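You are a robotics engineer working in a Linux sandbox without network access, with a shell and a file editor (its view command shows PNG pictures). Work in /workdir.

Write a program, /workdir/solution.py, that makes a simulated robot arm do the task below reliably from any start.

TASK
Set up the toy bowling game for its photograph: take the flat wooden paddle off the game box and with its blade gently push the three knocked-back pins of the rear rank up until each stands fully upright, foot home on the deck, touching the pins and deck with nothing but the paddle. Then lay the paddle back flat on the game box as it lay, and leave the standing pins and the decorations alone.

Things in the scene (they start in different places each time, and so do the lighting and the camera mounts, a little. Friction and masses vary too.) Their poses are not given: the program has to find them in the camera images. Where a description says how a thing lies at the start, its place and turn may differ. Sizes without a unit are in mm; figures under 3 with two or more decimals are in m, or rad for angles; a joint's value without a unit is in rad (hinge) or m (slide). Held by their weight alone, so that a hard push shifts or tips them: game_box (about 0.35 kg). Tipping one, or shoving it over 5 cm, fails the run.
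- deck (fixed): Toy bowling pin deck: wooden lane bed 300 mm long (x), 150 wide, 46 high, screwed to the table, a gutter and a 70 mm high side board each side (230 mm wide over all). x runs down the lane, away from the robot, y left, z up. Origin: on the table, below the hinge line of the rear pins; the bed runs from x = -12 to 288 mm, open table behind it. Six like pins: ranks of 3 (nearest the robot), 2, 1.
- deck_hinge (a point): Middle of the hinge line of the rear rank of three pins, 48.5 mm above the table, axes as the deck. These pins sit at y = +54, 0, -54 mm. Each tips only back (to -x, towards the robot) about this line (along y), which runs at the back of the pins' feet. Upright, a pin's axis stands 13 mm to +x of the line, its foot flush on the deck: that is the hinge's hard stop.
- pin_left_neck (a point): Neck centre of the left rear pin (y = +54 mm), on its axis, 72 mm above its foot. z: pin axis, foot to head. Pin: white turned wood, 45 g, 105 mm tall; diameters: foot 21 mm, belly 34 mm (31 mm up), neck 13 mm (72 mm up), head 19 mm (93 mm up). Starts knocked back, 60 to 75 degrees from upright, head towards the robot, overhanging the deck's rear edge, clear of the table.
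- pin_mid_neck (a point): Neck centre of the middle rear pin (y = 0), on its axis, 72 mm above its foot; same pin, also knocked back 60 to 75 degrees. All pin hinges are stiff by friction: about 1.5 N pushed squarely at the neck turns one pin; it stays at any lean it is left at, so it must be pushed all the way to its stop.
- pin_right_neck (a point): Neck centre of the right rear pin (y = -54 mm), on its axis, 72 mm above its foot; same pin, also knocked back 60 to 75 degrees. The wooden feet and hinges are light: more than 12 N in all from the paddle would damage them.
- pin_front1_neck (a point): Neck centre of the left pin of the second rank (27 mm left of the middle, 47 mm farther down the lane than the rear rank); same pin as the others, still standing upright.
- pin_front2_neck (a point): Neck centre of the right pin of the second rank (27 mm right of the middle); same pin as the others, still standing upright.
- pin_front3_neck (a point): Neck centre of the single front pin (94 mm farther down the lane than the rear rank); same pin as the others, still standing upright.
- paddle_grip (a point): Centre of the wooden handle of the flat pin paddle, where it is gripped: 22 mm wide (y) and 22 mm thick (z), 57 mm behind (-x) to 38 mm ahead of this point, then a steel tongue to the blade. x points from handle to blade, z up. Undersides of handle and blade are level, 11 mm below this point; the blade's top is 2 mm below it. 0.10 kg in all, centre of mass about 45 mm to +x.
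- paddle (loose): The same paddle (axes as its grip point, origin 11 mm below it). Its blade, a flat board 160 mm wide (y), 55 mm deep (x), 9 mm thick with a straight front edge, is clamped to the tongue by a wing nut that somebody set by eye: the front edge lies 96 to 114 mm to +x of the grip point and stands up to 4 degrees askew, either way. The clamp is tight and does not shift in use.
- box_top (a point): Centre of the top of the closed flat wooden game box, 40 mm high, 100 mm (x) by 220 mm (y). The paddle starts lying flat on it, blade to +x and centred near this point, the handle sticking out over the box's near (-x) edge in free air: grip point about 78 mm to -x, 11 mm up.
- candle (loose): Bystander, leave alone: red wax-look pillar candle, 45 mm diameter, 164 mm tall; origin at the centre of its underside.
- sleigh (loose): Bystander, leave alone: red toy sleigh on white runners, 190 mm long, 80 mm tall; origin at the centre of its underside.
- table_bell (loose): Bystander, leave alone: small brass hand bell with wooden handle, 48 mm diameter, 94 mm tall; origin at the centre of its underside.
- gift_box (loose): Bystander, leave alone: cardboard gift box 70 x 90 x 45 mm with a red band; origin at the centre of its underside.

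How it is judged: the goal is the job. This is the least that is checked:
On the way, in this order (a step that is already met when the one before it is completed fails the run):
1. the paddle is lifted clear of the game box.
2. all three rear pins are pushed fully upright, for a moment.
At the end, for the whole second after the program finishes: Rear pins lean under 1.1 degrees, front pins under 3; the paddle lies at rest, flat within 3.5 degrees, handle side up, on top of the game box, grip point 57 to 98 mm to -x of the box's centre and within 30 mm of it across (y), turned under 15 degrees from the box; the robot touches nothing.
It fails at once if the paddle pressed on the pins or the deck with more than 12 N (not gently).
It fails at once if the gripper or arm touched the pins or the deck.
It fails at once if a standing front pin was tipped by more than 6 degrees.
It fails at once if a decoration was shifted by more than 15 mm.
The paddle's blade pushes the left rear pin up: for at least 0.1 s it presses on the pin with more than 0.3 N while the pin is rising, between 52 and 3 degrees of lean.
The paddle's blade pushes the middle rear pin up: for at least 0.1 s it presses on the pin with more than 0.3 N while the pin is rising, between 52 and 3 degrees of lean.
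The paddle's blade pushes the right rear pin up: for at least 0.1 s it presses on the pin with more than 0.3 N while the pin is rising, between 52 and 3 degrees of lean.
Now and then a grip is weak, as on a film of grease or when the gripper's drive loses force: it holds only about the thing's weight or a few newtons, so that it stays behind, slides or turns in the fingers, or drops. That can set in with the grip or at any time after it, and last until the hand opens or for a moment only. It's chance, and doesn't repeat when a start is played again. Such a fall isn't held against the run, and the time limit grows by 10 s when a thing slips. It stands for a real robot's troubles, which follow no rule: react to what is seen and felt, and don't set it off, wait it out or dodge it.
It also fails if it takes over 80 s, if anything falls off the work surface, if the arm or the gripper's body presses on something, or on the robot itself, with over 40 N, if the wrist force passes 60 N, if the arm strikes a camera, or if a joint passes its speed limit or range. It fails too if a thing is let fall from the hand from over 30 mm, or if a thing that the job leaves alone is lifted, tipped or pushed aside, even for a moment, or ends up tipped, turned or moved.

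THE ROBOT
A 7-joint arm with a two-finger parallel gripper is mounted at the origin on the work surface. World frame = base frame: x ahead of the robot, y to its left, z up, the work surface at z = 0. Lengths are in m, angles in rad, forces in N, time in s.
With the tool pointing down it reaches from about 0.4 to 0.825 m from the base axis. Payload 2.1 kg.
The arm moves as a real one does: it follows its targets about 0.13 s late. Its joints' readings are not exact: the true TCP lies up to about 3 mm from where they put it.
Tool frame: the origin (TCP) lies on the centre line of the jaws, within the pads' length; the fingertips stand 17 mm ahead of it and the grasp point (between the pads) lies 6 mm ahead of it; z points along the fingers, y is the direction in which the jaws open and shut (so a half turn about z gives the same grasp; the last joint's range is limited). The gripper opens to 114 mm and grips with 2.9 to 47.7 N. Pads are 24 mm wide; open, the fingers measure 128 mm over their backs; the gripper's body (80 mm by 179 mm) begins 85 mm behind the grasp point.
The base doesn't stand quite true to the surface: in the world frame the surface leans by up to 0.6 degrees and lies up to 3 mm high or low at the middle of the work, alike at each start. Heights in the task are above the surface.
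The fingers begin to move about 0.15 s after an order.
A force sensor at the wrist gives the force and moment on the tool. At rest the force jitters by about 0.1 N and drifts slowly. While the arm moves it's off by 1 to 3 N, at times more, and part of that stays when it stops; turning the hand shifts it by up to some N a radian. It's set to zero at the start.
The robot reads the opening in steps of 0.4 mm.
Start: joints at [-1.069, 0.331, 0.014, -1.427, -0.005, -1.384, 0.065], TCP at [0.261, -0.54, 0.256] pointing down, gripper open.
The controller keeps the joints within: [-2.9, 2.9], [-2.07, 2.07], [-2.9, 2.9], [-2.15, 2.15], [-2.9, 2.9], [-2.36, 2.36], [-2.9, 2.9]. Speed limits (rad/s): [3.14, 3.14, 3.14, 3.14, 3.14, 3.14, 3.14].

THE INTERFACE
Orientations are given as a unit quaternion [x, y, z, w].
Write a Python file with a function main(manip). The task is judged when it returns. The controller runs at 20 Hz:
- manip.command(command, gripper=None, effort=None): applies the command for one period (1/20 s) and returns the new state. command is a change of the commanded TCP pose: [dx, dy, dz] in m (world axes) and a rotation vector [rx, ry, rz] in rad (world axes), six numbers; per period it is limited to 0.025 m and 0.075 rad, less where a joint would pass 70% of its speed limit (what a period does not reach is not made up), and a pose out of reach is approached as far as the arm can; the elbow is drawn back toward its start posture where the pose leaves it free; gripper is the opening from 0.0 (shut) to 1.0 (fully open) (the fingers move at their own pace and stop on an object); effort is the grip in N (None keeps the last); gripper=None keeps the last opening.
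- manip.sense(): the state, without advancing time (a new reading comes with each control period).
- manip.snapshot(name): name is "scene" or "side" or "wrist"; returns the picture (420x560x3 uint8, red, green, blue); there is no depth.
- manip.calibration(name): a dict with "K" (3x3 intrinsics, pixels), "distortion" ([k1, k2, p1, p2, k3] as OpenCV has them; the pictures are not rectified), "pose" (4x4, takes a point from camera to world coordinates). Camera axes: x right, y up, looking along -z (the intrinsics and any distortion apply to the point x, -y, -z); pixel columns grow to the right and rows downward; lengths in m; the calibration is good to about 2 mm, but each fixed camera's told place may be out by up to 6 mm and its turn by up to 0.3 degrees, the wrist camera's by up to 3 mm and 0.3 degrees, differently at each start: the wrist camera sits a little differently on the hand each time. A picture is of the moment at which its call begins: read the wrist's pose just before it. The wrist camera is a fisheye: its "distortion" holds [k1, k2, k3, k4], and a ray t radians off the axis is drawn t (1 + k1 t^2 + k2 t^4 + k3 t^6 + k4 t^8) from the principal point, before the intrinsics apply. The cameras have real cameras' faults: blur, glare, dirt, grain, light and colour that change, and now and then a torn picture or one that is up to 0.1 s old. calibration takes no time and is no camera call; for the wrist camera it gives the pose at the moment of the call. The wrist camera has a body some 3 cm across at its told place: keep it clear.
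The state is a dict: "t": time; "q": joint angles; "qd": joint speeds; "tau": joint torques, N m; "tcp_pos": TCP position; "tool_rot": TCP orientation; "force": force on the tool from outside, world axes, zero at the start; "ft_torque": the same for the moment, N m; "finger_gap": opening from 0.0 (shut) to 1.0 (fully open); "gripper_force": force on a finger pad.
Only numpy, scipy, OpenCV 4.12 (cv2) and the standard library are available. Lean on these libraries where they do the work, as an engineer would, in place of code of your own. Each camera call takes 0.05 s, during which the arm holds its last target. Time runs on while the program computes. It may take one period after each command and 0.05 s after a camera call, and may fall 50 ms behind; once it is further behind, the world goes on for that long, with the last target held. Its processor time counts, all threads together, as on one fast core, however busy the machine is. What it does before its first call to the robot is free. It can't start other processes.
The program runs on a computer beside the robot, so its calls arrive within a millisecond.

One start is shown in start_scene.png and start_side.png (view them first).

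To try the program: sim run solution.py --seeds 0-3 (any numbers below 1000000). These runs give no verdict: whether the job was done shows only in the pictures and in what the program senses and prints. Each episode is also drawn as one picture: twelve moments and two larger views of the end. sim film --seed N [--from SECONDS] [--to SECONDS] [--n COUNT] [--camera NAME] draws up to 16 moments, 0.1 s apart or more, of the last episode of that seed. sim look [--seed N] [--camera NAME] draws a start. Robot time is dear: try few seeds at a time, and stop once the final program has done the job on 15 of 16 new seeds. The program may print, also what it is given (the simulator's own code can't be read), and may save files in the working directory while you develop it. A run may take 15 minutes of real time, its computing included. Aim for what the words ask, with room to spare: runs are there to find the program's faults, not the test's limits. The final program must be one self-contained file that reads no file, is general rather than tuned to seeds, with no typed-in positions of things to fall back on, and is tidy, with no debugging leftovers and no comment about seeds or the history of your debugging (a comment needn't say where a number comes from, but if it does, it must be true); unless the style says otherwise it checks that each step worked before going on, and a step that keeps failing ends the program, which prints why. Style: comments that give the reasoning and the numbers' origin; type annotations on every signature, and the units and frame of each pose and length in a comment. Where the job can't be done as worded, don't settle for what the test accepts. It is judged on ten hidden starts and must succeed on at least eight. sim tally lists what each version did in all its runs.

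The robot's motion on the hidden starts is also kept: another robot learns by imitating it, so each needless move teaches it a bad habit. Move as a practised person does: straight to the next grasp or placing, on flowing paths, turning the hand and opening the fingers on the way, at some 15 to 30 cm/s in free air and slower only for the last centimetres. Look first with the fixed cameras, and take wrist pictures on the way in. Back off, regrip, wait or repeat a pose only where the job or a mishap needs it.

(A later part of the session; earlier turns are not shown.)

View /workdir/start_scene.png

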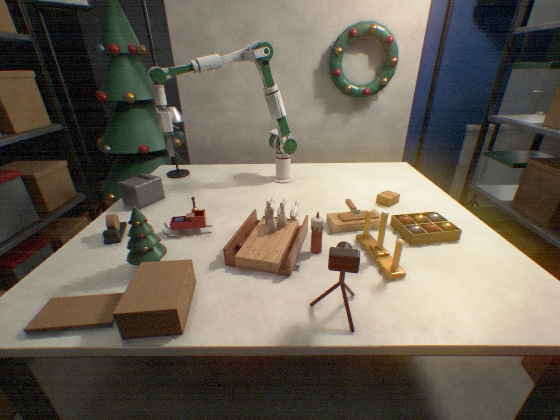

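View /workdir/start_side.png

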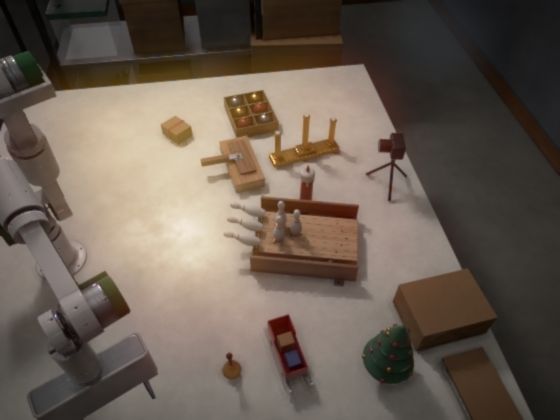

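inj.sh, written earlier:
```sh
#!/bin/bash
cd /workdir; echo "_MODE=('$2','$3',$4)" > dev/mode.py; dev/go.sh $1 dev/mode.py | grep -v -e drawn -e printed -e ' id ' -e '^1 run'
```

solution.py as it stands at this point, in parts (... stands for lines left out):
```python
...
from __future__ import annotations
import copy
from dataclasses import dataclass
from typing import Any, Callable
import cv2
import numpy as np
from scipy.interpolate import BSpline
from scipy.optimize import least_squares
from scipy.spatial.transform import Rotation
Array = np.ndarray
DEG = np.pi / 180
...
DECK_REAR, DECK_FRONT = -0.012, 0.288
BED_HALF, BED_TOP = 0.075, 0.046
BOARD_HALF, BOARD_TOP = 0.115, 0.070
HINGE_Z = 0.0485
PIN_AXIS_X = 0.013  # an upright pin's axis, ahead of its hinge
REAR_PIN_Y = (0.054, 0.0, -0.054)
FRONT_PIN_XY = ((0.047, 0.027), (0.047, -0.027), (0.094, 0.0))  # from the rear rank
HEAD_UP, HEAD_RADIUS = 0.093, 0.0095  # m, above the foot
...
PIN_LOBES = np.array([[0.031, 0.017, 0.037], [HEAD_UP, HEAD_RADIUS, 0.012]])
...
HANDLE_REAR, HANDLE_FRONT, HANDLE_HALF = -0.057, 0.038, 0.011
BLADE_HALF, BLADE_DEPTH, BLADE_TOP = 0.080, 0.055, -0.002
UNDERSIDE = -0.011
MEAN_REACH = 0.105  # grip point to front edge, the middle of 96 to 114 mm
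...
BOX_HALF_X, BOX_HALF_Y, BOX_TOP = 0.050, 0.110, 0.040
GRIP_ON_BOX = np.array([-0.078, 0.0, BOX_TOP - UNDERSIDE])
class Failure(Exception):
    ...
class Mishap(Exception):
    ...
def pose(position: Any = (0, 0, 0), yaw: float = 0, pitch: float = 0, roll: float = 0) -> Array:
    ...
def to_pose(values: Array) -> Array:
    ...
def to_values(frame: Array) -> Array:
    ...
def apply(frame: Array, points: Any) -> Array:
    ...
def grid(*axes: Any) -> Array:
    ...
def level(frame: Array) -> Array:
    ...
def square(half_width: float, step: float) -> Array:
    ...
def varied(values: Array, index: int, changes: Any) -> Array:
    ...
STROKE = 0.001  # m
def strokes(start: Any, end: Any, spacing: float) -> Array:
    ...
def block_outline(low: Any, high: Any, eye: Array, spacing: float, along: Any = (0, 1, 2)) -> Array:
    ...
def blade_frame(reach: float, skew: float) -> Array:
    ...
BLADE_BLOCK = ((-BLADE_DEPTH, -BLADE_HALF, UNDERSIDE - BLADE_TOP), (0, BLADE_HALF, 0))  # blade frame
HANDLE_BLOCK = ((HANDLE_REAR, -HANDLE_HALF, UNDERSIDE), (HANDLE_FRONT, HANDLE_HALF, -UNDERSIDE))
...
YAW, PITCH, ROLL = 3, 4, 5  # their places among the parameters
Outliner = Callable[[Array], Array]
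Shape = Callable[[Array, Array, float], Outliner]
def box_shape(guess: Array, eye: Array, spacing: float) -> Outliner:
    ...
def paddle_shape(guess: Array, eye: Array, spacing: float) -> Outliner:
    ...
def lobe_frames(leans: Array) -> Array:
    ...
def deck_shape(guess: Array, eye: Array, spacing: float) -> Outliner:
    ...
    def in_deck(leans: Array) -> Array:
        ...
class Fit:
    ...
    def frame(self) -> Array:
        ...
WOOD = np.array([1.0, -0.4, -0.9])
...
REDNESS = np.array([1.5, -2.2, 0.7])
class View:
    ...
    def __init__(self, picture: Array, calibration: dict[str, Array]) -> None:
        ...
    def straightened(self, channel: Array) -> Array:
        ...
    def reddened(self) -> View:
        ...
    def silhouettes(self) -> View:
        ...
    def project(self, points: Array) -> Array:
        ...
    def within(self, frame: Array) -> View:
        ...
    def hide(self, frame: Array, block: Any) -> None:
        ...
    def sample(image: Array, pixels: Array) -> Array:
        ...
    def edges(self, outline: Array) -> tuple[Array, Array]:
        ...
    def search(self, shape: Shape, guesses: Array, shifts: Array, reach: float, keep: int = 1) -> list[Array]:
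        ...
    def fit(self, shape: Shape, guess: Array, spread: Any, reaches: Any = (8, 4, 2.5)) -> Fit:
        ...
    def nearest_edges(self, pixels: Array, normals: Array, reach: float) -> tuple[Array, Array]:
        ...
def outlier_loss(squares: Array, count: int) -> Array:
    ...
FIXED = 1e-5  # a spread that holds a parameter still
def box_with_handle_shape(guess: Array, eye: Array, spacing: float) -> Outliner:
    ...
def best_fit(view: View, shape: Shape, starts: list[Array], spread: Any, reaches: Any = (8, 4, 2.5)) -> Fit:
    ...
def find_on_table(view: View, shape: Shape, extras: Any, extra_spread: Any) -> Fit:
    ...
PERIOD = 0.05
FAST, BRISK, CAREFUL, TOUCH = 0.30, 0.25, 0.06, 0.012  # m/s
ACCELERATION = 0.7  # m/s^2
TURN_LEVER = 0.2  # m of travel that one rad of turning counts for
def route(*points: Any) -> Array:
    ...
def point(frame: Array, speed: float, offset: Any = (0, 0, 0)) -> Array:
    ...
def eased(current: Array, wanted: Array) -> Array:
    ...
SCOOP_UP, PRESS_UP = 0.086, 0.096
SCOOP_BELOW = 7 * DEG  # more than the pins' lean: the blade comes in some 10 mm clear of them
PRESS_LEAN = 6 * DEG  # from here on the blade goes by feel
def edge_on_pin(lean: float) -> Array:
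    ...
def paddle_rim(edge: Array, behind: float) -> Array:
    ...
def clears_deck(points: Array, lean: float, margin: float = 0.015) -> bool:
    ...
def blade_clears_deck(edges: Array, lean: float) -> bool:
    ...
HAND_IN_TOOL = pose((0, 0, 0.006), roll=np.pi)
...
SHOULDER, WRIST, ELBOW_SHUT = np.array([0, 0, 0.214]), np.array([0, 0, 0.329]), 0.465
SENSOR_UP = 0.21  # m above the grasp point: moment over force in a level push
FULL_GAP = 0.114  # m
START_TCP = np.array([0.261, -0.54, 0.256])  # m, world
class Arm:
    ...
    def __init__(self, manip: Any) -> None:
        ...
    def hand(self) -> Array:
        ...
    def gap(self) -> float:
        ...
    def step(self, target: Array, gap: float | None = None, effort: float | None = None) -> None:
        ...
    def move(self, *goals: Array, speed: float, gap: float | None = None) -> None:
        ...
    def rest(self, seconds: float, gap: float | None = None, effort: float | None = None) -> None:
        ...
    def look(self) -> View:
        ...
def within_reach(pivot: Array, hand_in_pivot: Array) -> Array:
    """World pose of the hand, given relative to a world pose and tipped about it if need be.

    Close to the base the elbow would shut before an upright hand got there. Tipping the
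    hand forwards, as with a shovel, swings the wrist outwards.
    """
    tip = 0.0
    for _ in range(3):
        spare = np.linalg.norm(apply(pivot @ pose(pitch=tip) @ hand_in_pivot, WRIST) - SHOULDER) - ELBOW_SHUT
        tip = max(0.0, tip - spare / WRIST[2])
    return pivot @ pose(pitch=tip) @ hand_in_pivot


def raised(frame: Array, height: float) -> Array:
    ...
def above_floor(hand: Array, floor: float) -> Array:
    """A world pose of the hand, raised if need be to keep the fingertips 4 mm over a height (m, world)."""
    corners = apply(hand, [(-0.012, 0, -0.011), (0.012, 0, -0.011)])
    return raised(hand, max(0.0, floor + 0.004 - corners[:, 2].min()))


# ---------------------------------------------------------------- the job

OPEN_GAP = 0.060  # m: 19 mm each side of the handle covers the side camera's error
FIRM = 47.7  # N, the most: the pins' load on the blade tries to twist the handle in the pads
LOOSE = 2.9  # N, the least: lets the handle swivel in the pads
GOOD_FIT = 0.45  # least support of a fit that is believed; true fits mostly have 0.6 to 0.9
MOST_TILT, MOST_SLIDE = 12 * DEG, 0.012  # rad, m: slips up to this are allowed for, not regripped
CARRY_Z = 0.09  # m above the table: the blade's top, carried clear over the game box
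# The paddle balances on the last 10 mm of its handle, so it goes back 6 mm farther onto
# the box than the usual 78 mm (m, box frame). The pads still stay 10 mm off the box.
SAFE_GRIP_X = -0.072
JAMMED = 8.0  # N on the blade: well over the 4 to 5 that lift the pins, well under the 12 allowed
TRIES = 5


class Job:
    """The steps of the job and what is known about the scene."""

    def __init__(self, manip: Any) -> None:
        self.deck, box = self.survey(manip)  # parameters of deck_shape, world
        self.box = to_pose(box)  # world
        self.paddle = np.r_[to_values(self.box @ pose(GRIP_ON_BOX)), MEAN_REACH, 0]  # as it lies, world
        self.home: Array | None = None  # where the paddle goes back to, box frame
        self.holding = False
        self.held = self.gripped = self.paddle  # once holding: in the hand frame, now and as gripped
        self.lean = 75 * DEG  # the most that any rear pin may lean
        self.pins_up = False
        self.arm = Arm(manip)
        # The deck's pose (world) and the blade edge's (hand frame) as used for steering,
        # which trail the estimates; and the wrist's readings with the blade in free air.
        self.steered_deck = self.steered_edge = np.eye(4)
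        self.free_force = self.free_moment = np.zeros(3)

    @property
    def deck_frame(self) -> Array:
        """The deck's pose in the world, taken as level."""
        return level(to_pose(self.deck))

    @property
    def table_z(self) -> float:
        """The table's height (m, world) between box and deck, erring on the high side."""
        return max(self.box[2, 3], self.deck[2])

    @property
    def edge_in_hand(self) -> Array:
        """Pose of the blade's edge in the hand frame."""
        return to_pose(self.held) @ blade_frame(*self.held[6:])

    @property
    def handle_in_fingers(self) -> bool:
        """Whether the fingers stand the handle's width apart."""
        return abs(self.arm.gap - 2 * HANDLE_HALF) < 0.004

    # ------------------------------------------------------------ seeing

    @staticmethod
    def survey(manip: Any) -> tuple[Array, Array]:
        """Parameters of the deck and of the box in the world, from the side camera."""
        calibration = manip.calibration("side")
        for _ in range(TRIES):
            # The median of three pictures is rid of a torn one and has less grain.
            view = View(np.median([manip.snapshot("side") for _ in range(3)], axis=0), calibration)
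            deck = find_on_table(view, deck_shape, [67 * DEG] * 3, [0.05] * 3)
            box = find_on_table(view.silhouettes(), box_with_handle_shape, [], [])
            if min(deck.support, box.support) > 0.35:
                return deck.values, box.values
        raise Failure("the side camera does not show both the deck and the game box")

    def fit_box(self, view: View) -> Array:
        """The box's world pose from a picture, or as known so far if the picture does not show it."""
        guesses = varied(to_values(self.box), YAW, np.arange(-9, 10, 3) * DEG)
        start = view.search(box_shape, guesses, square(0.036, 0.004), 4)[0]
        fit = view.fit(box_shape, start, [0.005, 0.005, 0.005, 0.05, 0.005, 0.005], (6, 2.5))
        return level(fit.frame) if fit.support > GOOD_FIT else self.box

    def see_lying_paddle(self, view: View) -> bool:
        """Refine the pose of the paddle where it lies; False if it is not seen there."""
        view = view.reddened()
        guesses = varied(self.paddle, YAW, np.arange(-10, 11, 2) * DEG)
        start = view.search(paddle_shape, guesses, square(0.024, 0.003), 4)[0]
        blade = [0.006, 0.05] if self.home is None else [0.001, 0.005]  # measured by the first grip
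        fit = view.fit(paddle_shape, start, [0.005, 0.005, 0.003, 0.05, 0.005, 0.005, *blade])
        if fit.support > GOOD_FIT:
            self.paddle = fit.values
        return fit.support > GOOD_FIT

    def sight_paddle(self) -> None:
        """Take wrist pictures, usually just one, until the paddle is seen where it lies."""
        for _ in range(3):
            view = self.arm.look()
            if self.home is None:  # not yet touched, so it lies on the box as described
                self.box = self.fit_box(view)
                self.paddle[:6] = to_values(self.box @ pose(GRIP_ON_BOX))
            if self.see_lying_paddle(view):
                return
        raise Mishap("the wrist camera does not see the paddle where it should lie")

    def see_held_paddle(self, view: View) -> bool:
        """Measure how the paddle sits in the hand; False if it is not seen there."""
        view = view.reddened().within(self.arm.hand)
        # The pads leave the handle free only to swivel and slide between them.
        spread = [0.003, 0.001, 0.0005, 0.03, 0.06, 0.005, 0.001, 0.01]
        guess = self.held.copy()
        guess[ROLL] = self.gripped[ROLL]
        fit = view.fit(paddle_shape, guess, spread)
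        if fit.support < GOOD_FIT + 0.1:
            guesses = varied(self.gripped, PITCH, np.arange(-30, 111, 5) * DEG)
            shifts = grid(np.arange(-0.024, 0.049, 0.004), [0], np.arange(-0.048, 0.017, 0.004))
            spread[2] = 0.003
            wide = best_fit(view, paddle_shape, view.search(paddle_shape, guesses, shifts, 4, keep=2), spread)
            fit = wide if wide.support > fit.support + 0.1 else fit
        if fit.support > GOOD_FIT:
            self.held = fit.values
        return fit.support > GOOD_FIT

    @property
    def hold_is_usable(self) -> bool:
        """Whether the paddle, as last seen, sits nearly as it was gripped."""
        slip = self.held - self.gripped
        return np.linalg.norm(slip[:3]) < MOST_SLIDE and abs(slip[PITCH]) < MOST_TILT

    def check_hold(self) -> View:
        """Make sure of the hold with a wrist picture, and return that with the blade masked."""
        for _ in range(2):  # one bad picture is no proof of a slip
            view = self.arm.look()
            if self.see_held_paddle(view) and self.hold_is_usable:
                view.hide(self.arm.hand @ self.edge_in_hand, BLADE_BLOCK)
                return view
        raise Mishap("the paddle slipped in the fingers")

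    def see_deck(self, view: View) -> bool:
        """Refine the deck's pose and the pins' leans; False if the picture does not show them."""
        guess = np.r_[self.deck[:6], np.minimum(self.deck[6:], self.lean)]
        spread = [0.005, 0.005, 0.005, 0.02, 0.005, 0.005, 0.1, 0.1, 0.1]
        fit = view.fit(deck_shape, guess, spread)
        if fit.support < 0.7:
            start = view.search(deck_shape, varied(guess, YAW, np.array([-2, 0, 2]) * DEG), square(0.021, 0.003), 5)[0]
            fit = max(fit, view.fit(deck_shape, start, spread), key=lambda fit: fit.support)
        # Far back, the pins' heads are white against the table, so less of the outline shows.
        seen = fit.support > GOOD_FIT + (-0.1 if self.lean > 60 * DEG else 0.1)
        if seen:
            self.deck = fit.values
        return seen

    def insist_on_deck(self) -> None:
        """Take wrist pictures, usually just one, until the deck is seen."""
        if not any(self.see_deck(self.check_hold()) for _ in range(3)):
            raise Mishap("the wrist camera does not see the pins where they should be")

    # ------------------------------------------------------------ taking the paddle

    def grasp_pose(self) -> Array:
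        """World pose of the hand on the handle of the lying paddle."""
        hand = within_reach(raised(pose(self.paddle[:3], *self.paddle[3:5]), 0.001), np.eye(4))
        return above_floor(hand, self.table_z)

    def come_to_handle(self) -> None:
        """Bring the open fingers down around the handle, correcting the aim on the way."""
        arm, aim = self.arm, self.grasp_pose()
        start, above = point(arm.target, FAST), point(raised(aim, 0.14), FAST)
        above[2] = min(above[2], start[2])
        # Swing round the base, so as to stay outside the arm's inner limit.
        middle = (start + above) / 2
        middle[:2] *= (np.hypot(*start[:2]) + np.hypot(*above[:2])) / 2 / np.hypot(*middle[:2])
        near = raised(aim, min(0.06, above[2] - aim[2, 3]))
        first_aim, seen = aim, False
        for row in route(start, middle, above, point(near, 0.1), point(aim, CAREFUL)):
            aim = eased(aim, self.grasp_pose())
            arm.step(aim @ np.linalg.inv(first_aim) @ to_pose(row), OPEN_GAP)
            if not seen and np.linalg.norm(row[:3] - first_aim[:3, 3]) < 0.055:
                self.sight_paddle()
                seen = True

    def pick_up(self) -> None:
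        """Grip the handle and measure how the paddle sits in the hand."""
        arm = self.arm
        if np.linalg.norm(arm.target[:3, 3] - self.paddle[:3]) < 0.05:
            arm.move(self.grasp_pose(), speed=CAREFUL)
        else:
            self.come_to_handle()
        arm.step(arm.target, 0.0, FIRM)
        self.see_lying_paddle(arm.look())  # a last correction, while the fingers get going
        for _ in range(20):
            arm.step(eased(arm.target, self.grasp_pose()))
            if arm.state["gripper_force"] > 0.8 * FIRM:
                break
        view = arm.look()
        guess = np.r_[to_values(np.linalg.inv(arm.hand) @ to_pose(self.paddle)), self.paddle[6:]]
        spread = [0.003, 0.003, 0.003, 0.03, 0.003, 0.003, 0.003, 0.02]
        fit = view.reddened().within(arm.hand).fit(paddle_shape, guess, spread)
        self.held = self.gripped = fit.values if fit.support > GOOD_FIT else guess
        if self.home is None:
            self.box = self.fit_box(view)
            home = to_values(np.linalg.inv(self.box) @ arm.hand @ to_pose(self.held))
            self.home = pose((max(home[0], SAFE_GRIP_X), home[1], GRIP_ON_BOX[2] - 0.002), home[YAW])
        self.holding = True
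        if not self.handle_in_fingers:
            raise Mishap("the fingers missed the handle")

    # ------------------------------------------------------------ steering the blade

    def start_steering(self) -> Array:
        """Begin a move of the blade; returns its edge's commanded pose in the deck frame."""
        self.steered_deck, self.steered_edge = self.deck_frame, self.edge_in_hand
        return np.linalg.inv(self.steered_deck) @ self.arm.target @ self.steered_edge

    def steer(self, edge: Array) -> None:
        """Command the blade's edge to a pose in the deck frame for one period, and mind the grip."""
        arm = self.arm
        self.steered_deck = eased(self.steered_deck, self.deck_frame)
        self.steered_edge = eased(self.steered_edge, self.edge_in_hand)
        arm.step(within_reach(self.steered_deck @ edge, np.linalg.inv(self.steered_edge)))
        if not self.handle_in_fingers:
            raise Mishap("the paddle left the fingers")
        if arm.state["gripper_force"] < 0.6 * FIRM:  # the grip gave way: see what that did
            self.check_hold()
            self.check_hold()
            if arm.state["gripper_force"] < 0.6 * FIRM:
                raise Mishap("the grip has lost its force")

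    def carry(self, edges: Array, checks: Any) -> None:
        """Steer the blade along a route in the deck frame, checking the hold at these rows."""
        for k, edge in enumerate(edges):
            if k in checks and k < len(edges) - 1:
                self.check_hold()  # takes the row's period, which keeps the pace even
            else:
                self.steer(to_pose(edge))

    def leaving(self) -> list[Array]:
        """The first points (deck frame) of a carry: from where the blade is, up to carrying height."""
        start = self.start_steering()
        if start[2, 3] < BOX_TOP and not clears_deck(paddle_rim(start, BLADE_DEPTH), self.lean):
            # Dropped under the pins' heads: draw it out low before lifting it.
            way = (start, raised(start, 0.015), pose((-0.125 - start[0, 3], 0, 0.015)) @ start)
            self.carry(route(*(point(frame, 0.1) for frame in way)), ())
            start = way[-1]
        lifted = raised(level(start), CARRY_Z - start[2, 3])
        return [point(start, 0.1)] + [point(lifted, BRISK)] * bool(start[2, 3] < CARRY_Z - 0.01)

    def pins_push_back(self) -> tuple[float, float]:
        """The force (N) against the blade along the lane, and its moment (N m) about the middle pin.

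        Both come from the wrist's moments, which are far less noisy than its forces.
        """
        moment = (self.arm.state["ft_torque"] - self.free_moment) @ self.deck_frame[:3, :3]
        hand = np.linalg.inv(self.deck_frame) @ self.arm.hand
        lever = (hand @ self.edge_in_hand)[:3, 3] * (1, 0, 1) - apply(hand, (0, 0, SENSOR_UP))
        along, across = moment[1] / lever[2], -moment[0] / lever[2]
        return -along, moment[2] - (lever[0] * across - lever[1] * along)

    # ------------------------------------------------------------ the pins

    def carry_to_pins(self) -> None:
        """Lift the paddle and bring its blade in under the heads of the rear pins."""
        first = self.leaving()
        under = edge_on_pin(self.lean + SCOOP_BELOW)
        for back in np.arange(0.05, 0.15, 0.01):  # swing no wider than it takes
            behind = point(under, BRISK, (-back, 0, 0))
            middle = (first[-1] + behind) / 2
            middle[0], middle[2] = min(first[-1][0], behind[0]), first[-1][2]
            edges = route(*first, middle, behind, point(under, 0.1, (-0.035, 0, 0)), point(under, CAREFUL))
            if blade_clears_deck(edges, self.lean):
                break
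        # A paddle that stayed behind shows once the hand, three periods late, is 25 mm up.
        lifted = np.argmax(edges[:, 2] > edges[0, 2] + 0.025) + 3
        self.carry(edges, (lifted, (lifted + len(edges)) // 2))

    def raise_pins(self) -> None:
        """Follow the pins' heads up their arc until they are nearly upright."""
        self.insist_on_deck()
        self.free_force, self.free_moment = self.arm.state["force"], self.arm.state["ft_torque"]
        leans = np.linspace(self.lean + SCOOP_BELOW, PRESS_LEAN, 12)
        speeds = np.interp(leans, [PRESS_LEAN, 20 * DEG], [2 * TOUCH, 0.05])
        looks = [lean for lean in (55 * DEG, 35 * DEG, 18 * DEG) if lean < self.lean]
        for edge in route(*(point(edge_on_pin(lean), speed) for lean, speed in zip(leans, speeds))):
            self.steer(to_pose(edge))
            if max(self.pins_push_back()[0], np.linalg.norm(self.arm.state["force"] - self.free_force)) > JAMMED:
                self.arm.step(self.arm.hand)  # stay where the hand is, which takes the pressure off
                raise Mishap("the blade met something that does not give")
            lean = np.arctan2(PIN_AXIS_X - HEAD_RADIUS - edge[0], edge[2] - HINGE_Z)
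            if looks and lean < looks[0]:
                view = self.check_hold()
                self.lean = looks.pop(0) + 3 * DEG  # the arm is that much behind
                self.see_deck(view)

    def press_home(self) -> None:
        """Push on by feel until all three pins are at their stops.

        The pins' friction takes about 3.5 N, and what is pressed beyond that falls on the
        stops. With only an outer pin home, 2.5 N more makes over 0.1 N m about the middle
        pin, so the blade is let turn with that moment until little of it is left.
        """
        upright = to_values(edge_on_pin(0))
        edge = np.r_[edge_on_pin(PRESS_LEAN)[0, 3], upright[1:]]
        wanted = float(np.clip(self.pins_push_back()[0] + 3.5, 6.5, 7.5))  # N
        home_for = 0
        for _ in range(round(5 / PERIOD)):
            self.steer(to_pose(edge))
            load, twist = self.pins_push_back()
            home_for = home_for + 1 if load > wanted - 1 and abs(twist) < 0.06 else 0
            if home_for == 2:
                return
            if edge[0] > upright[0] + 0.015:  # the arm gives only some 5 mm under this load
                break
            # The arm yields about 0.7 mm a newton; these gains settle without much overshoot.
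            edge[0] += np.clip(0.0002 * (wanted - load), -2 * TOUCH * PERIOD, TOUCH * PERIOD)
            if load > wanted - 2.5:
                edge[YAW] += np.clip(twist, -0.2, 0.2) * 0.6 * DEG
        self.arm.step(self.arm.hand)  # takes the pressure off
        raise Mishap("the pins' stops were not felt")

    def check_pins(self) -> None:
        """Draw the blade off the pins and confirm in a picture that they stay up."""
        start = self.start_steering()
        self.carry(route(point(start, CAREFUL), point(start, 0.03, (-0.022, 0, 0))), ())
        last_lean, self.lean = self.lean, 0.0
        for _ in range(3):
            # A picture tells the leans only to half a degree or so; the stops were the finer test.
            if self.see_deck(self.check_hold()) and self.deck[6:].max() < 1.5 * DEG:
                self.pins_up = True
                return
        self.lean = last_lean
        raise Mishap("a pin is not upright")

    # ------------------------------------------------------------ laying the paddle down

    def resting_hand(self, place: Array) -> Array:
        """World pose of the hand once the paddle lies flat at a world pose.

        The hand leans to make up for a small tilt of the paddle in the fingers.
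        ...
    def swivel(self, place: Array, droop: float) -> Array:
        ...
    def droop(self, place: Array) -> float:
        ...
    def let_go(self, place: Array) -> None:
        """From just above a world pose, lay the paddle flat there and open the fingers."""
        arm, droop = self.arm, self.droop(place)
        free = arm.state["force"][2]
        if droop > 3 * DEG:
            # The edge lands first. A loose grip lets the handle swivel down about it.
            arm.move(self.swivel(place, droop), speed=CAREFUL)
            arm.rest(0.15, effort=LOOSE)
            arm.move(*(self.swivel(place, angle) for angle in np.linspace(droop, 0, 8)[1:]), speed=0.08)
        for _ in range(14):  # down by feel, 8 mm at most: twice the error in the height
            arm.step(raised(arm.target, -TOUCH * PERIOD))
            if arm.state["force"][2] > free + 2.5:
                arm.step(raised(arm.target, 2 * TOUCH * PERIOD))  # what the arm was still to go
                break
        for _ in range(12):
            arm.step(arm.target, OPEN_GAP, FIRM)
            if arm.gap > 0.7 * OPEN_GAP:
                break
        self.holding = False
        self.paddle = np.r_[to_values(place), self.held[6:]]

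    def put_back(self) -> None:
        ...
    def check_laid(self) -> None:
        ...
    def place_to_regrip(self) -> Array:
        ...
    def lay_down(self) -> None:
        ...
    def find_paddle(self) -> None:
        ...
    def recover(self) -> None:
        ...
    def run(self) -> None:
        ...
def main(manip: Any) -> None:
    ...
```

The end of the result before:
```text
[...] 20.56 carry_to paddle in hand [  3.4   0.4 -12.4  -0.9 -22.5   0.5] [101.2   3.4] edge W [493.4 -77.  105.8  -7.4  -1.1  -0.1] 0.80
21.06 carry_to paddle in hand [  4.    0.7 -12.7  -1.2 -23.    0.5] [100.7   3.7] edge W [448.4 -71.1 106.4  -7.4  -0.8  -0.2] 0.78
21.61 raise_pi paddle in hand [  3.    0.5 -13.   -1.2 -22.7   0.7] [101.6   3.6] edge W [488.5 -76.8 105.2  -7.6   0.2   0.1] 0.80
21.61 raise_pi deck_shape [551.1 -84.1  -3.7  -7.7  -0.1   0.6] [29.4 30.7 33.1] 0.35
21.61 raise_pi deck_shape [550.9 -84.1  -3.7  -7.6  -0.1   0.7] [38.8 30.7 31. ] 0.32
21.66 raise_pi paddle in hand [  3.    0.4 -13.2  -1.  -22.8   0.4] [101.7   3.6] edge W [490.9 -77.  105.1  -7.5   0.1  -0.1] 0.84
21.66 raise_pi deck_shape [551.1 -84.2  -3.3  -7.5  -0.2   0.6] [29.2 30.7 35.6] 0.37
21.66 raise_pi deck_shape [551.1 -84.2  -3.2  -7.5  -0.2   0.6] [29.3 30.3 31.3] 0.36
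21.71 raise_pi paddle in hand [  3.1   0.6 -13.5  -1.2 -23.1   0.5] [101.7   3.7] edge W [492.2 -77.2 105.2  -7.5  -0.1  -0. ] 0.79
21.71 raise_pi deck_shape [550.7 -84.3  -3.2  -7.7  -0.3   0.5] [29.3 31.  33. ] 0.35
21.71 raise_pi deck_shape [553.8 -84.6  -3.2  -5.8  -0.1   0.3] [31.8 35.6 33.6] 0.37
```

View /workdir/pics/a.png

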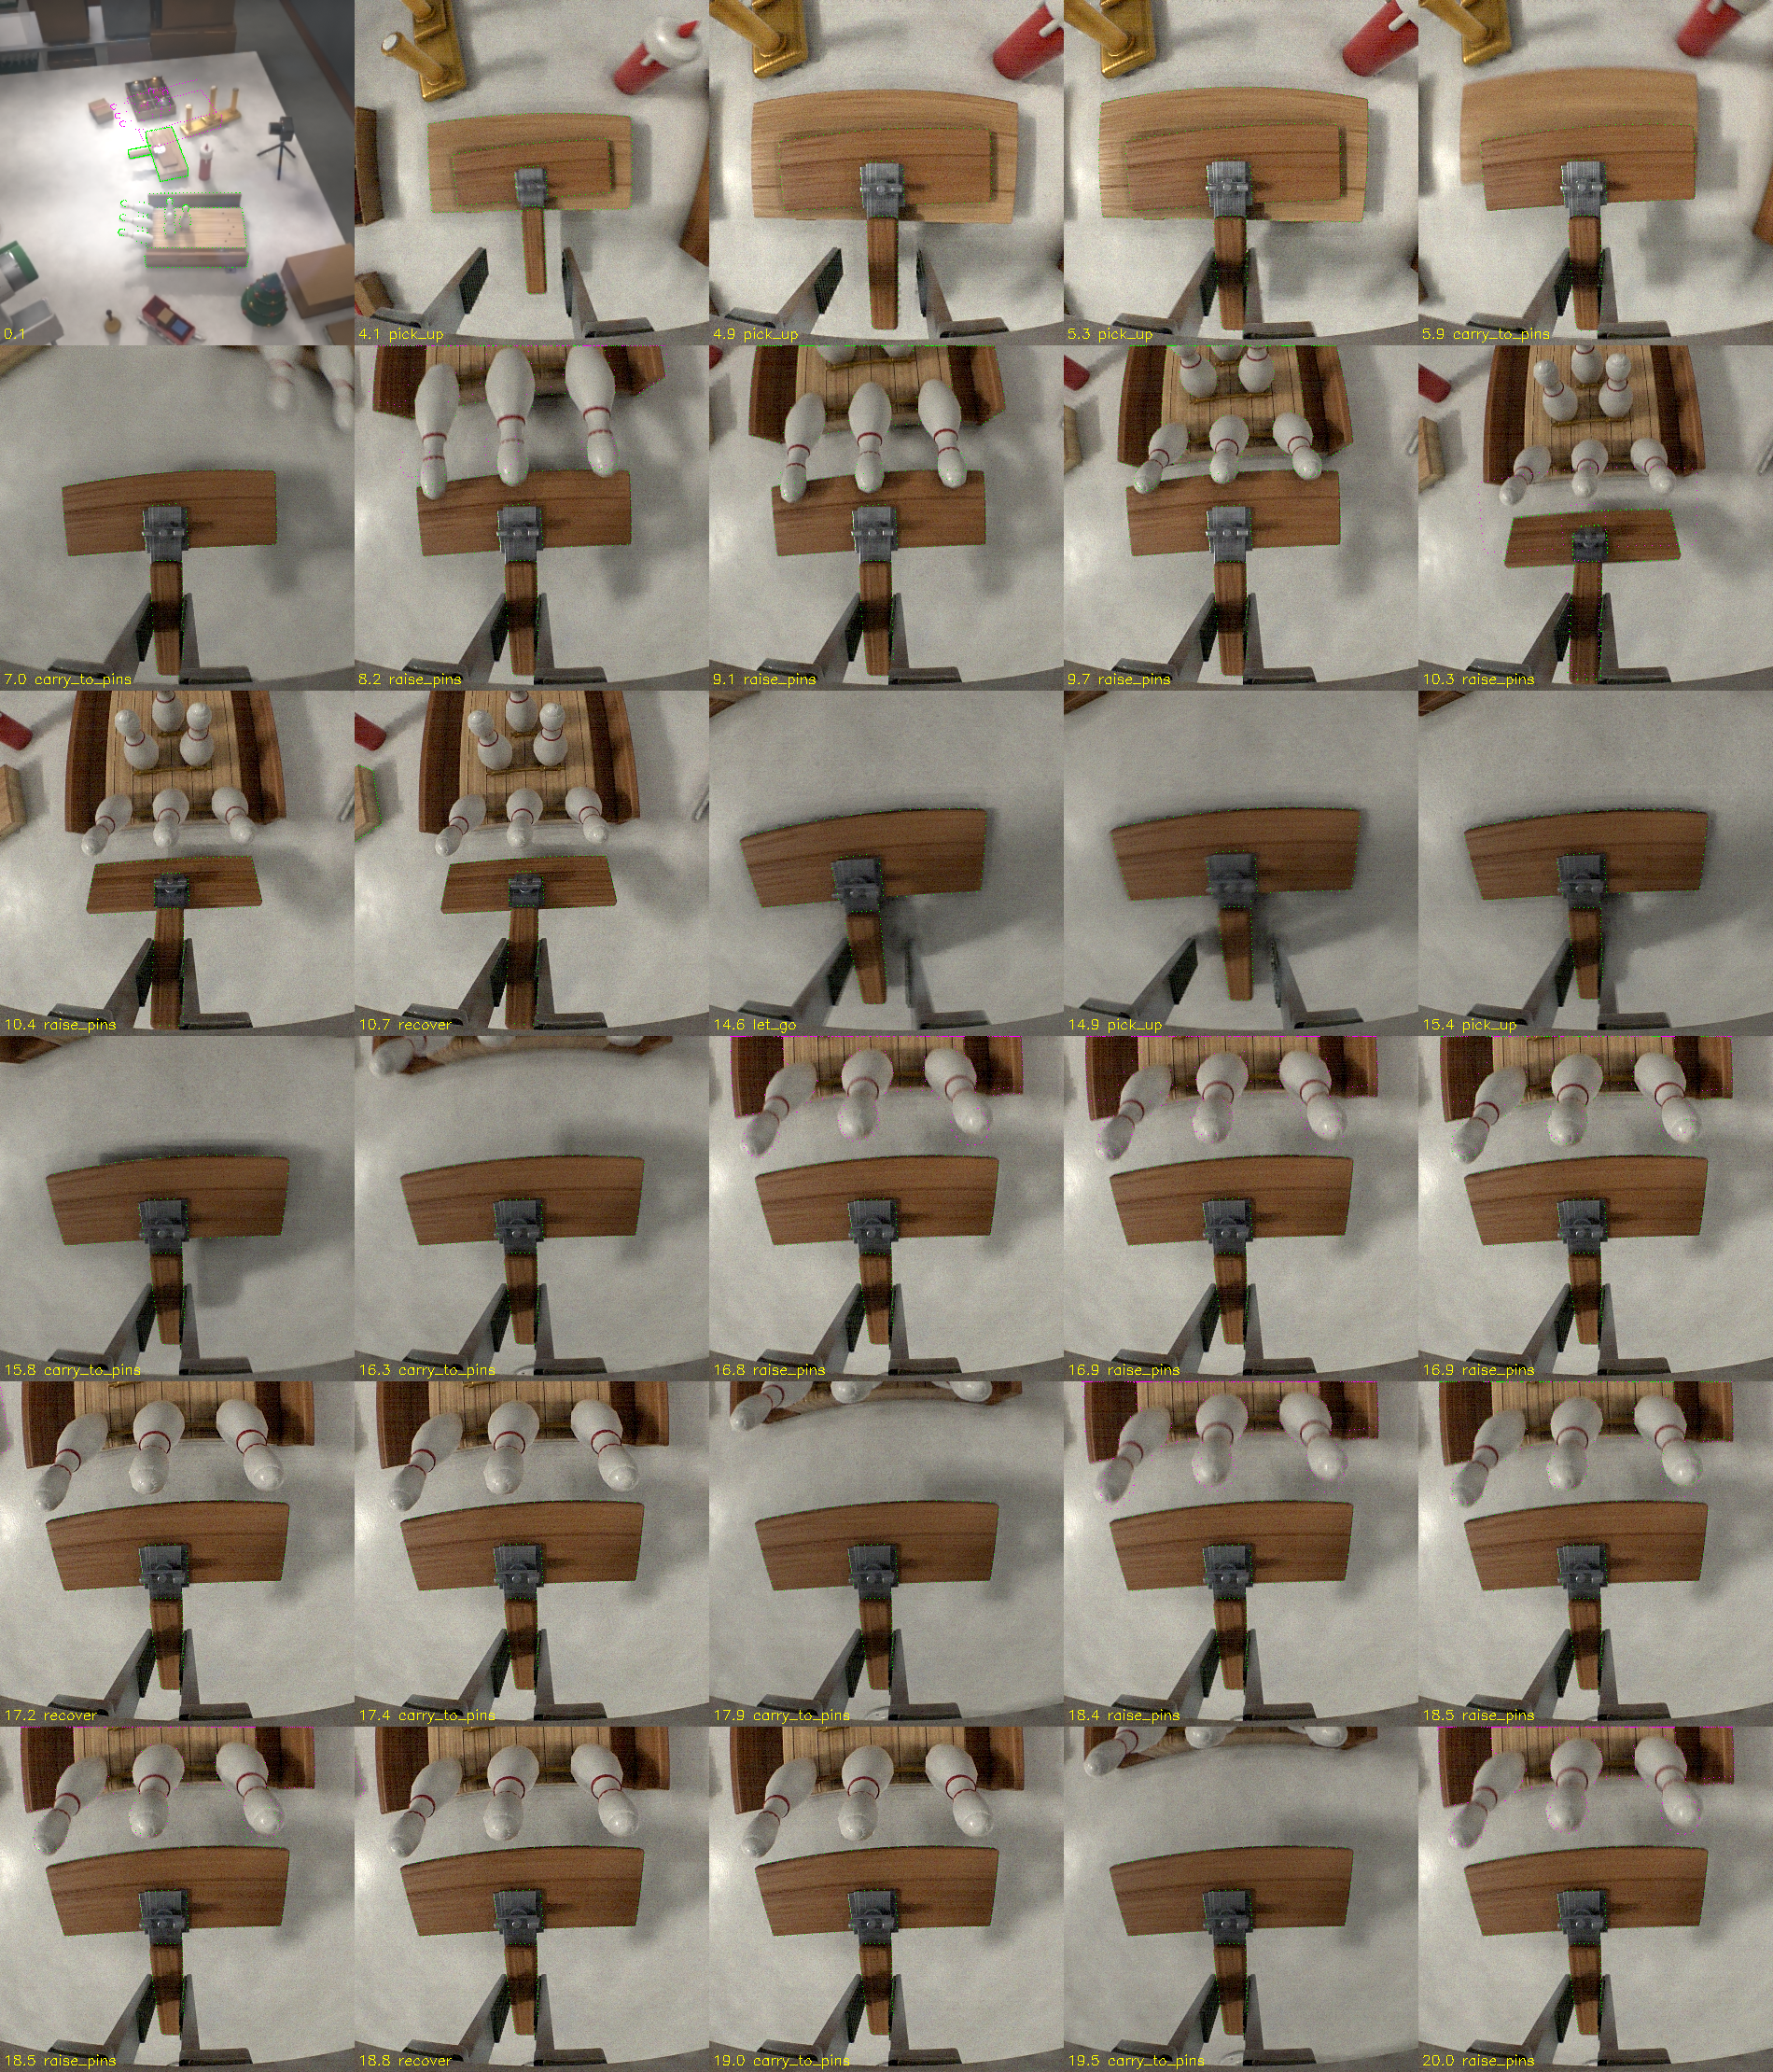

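```bash
cd /workdir; python3 - <<'E'
def rep(a,b):
    global s
    assert a in s,a
    s=s.replace(a,b)
s=open('/workdir/dev/tail.py').read()
rep('''        guess = self.held.copy()
        guess[ROLL] = self.gripped[ROLL]
''','''        guess = self.held.copy()
        guess[[2, ROLL]] = self.gripped[[2, ROLL]]  # hard to see, so they would wander from fit to fit
''')
rep("spread = [0.003, 0.001, 0.0005, 0.03","spread = [0.003, 0.001, 0.001, 0.03")
a=s.index("    def insist_on_deck");b=s.index("    # ------------------------------------------------------------ taking")
s=s[:a]+s[b:]
rep('''            self.deck = fit.values
        return seen''','''            self.deck, self.deck_seen = fit.values, True
        return seen''')
rep('''        self.pins_up = False
''','''        self.deck_seen = False  # by the wrist camera
        self.pins_up = False
''')
rep("        self.insist_on_deck()\n","""        if not self.see_deck(self.check_hold()) and not self.deck_seen:
            self.see_deck(self.check_hold())
""")
rep('''                self.see_deck(view)

''','''                self.see_deck(view)
        if not self.deck_seen:
            raise Mishap("the wrist camera does not see the pins where they should be")

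''')
a=s.index("        for _ in range(3):\n            # A picture tells");b=s.index("    # ------------------------------------------------------------ laying")
s=s[:a]+'''        # A picture tells the leans only to a degree or so: the stops were the finer test.
        if all(self.see_deck(self.check_hold()) and self.deck[6:].max() > 2 * DEG for _ in range(2)):
            self.lean = last_lean
            raise Mishap("a pin is not upright")
        self.pins_up = True

'''+s[b:]
rep('''        for _ in range(14):  # down by feel, 8 mm at most: twice the error in the height
''','''        # Let fall on the box, the paddle would bounce and tip off it. So the last bit goes
        # by feel, 8 mm at most, which is twice the error in the height.
        for _ in range(14 if place[2, 3] > BOX_TOP else 2):
''')
open('/workdir/dev/tail.py','w').write(s)
E
cat dev/head.py dev/tail.py > solution.py
dev/inj.sh 29 grease raise_pins 35; dev/inj.sh 28 drive press_home 5; dev/inj.sh 8 drop carry_to_pins 22;  dev/inj.sh 12 drop raise_pins 30; dev/inj.sh 14 drop put_back 30; dev/inj.sh 5 drop carry_to_pins 3
```

```text
seed 29: ran (24.95 s, 0.2 s of it while the program computed)
  peaks (forces smoothed over 0.04 s; joint_speed as a share of its limit): {'wrist_N': 6.73, 'joint_speed': 0.22}
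    Trying again: the paddle slipped in the fingers.
    Done: the pins are up and the paddle is back on the box.
    pick_up@0.3 carry_to_pins@5.3 raise_pins@8.2 [grease@10.0] recover@10.4 lay_down@10.7 let_go@11.6 pick_up@14.0 carry_to_pins@14.7 raise_pins@16.1 press_home@17.8 check_pins@18.8 put_back@19.4 let_go@22.2 check_laid@23.6
seed 28: ran (23.22 s, 0.28 s of it while the program computed)
  peaks (forces smoothed over 0.04 s; joint_speed as a share of its limit): {'wrist_N': 7.3, 'joint_speed': 0.28}
    Trying again: the grip has lost its force.
    Done: the pins are up and the paddle is back on the box.
    pick_up@0.4 carry_to_pins@5.1 raise_pins@7.4 press_home@10.2 [drive@10.4] recover@10.5 lay_down@10.8 let_go@12.3 pick_up@12.8 carry_to_pins@13.6 raise_pins@15.0 press_home@16.0 check_pins@17.3 put_back@17.9 let_go@20.5 check_laid@21.9
seed 8: ran (21.66 s, 0.51 s of it while the program computed)
  peaks (forces smoothed over 0.04 s; joint_speed as a share of its limit): {'wrist_N': 7.19, 'joint_speed': 0.18}
    Trying again: the paddle slipped in the fingers.
    Done: the pins are up and the paddle is back on the box.
    pick_up@0.4 carry_to_pins@5.2 [drop@6.3] recover@6.6 find_paddle@6.9 pick_up@8.0 carry_to_pins@10.2 raise_pins@11.9 press_home@14.7 check_pins@15.8 put_back@16.5 let_go@18.8 check_laid@20.3
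seed 12: ran (25.78 s, 0.43 s of it while the program computed)
  peaks (forces smoothed over 0.04 s; joint_speed as a share of its limit): {'wrist_N': 7.27, 'joint_speed': 0.34}
    Trying again: the paddle slipped in the fingers.
    Done: the pins are up and the paddle is back on the box.
    pick_up@0.4 carry_to_pins@5.5 raise_pins@8.7 [drop@10.2] recover@10.6 find_paddle@10.8 pick_up@11.7 carry_to_pins@13.7 raise_pins@16.2 press_home@17.8 check_pins@19.7 put_back@20.3 let_go@23.0 check_laid@24.4
seed 14: ran (23.02 s, 0.57 s of it while the program computed)
  peaks (forces smoothed over 0.04 s; joint_speed as a share of its limit): {'wrist_N': 7.26, 'joint_speed': 0.16}
    Trying again: the paddle slipped in the fingers.
    Done: the pins are up and the paddle is back on the box.
    pick_up@0.5 carry_to_pins@5.5 raise_pins@8.1 press_home@10.8 check_pins@11.9 put_back@12.6 [drop@14.1] recover@14.4 find_paddle@14.7 pick_up@15.7 put_back@18.1 let_go@20.2 check_laid@21.7
seed 5: ran (19.67 s, 0.28 s of it while the program computed)
  peaks (forces smoothed over 0.04 s; joint_speed as a share of its limit): {'wrist_N': 7.07, 'joint_speed': 0.23}
    Trying again: the grip has lost its force.
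    Done: the pins are up and the paddle is back on the box.
    pick_up@0.3 carry_to_pins@5.1 [drop@5.2] recover@5.5 find_paddle@5.7 pick_up@6.8 carry_to_pins@8.7 raise_pins@10.5 press_home@13.3 check_pins@14.5 put_back@15.1 let_go@16.9 check_laid@18.3
```

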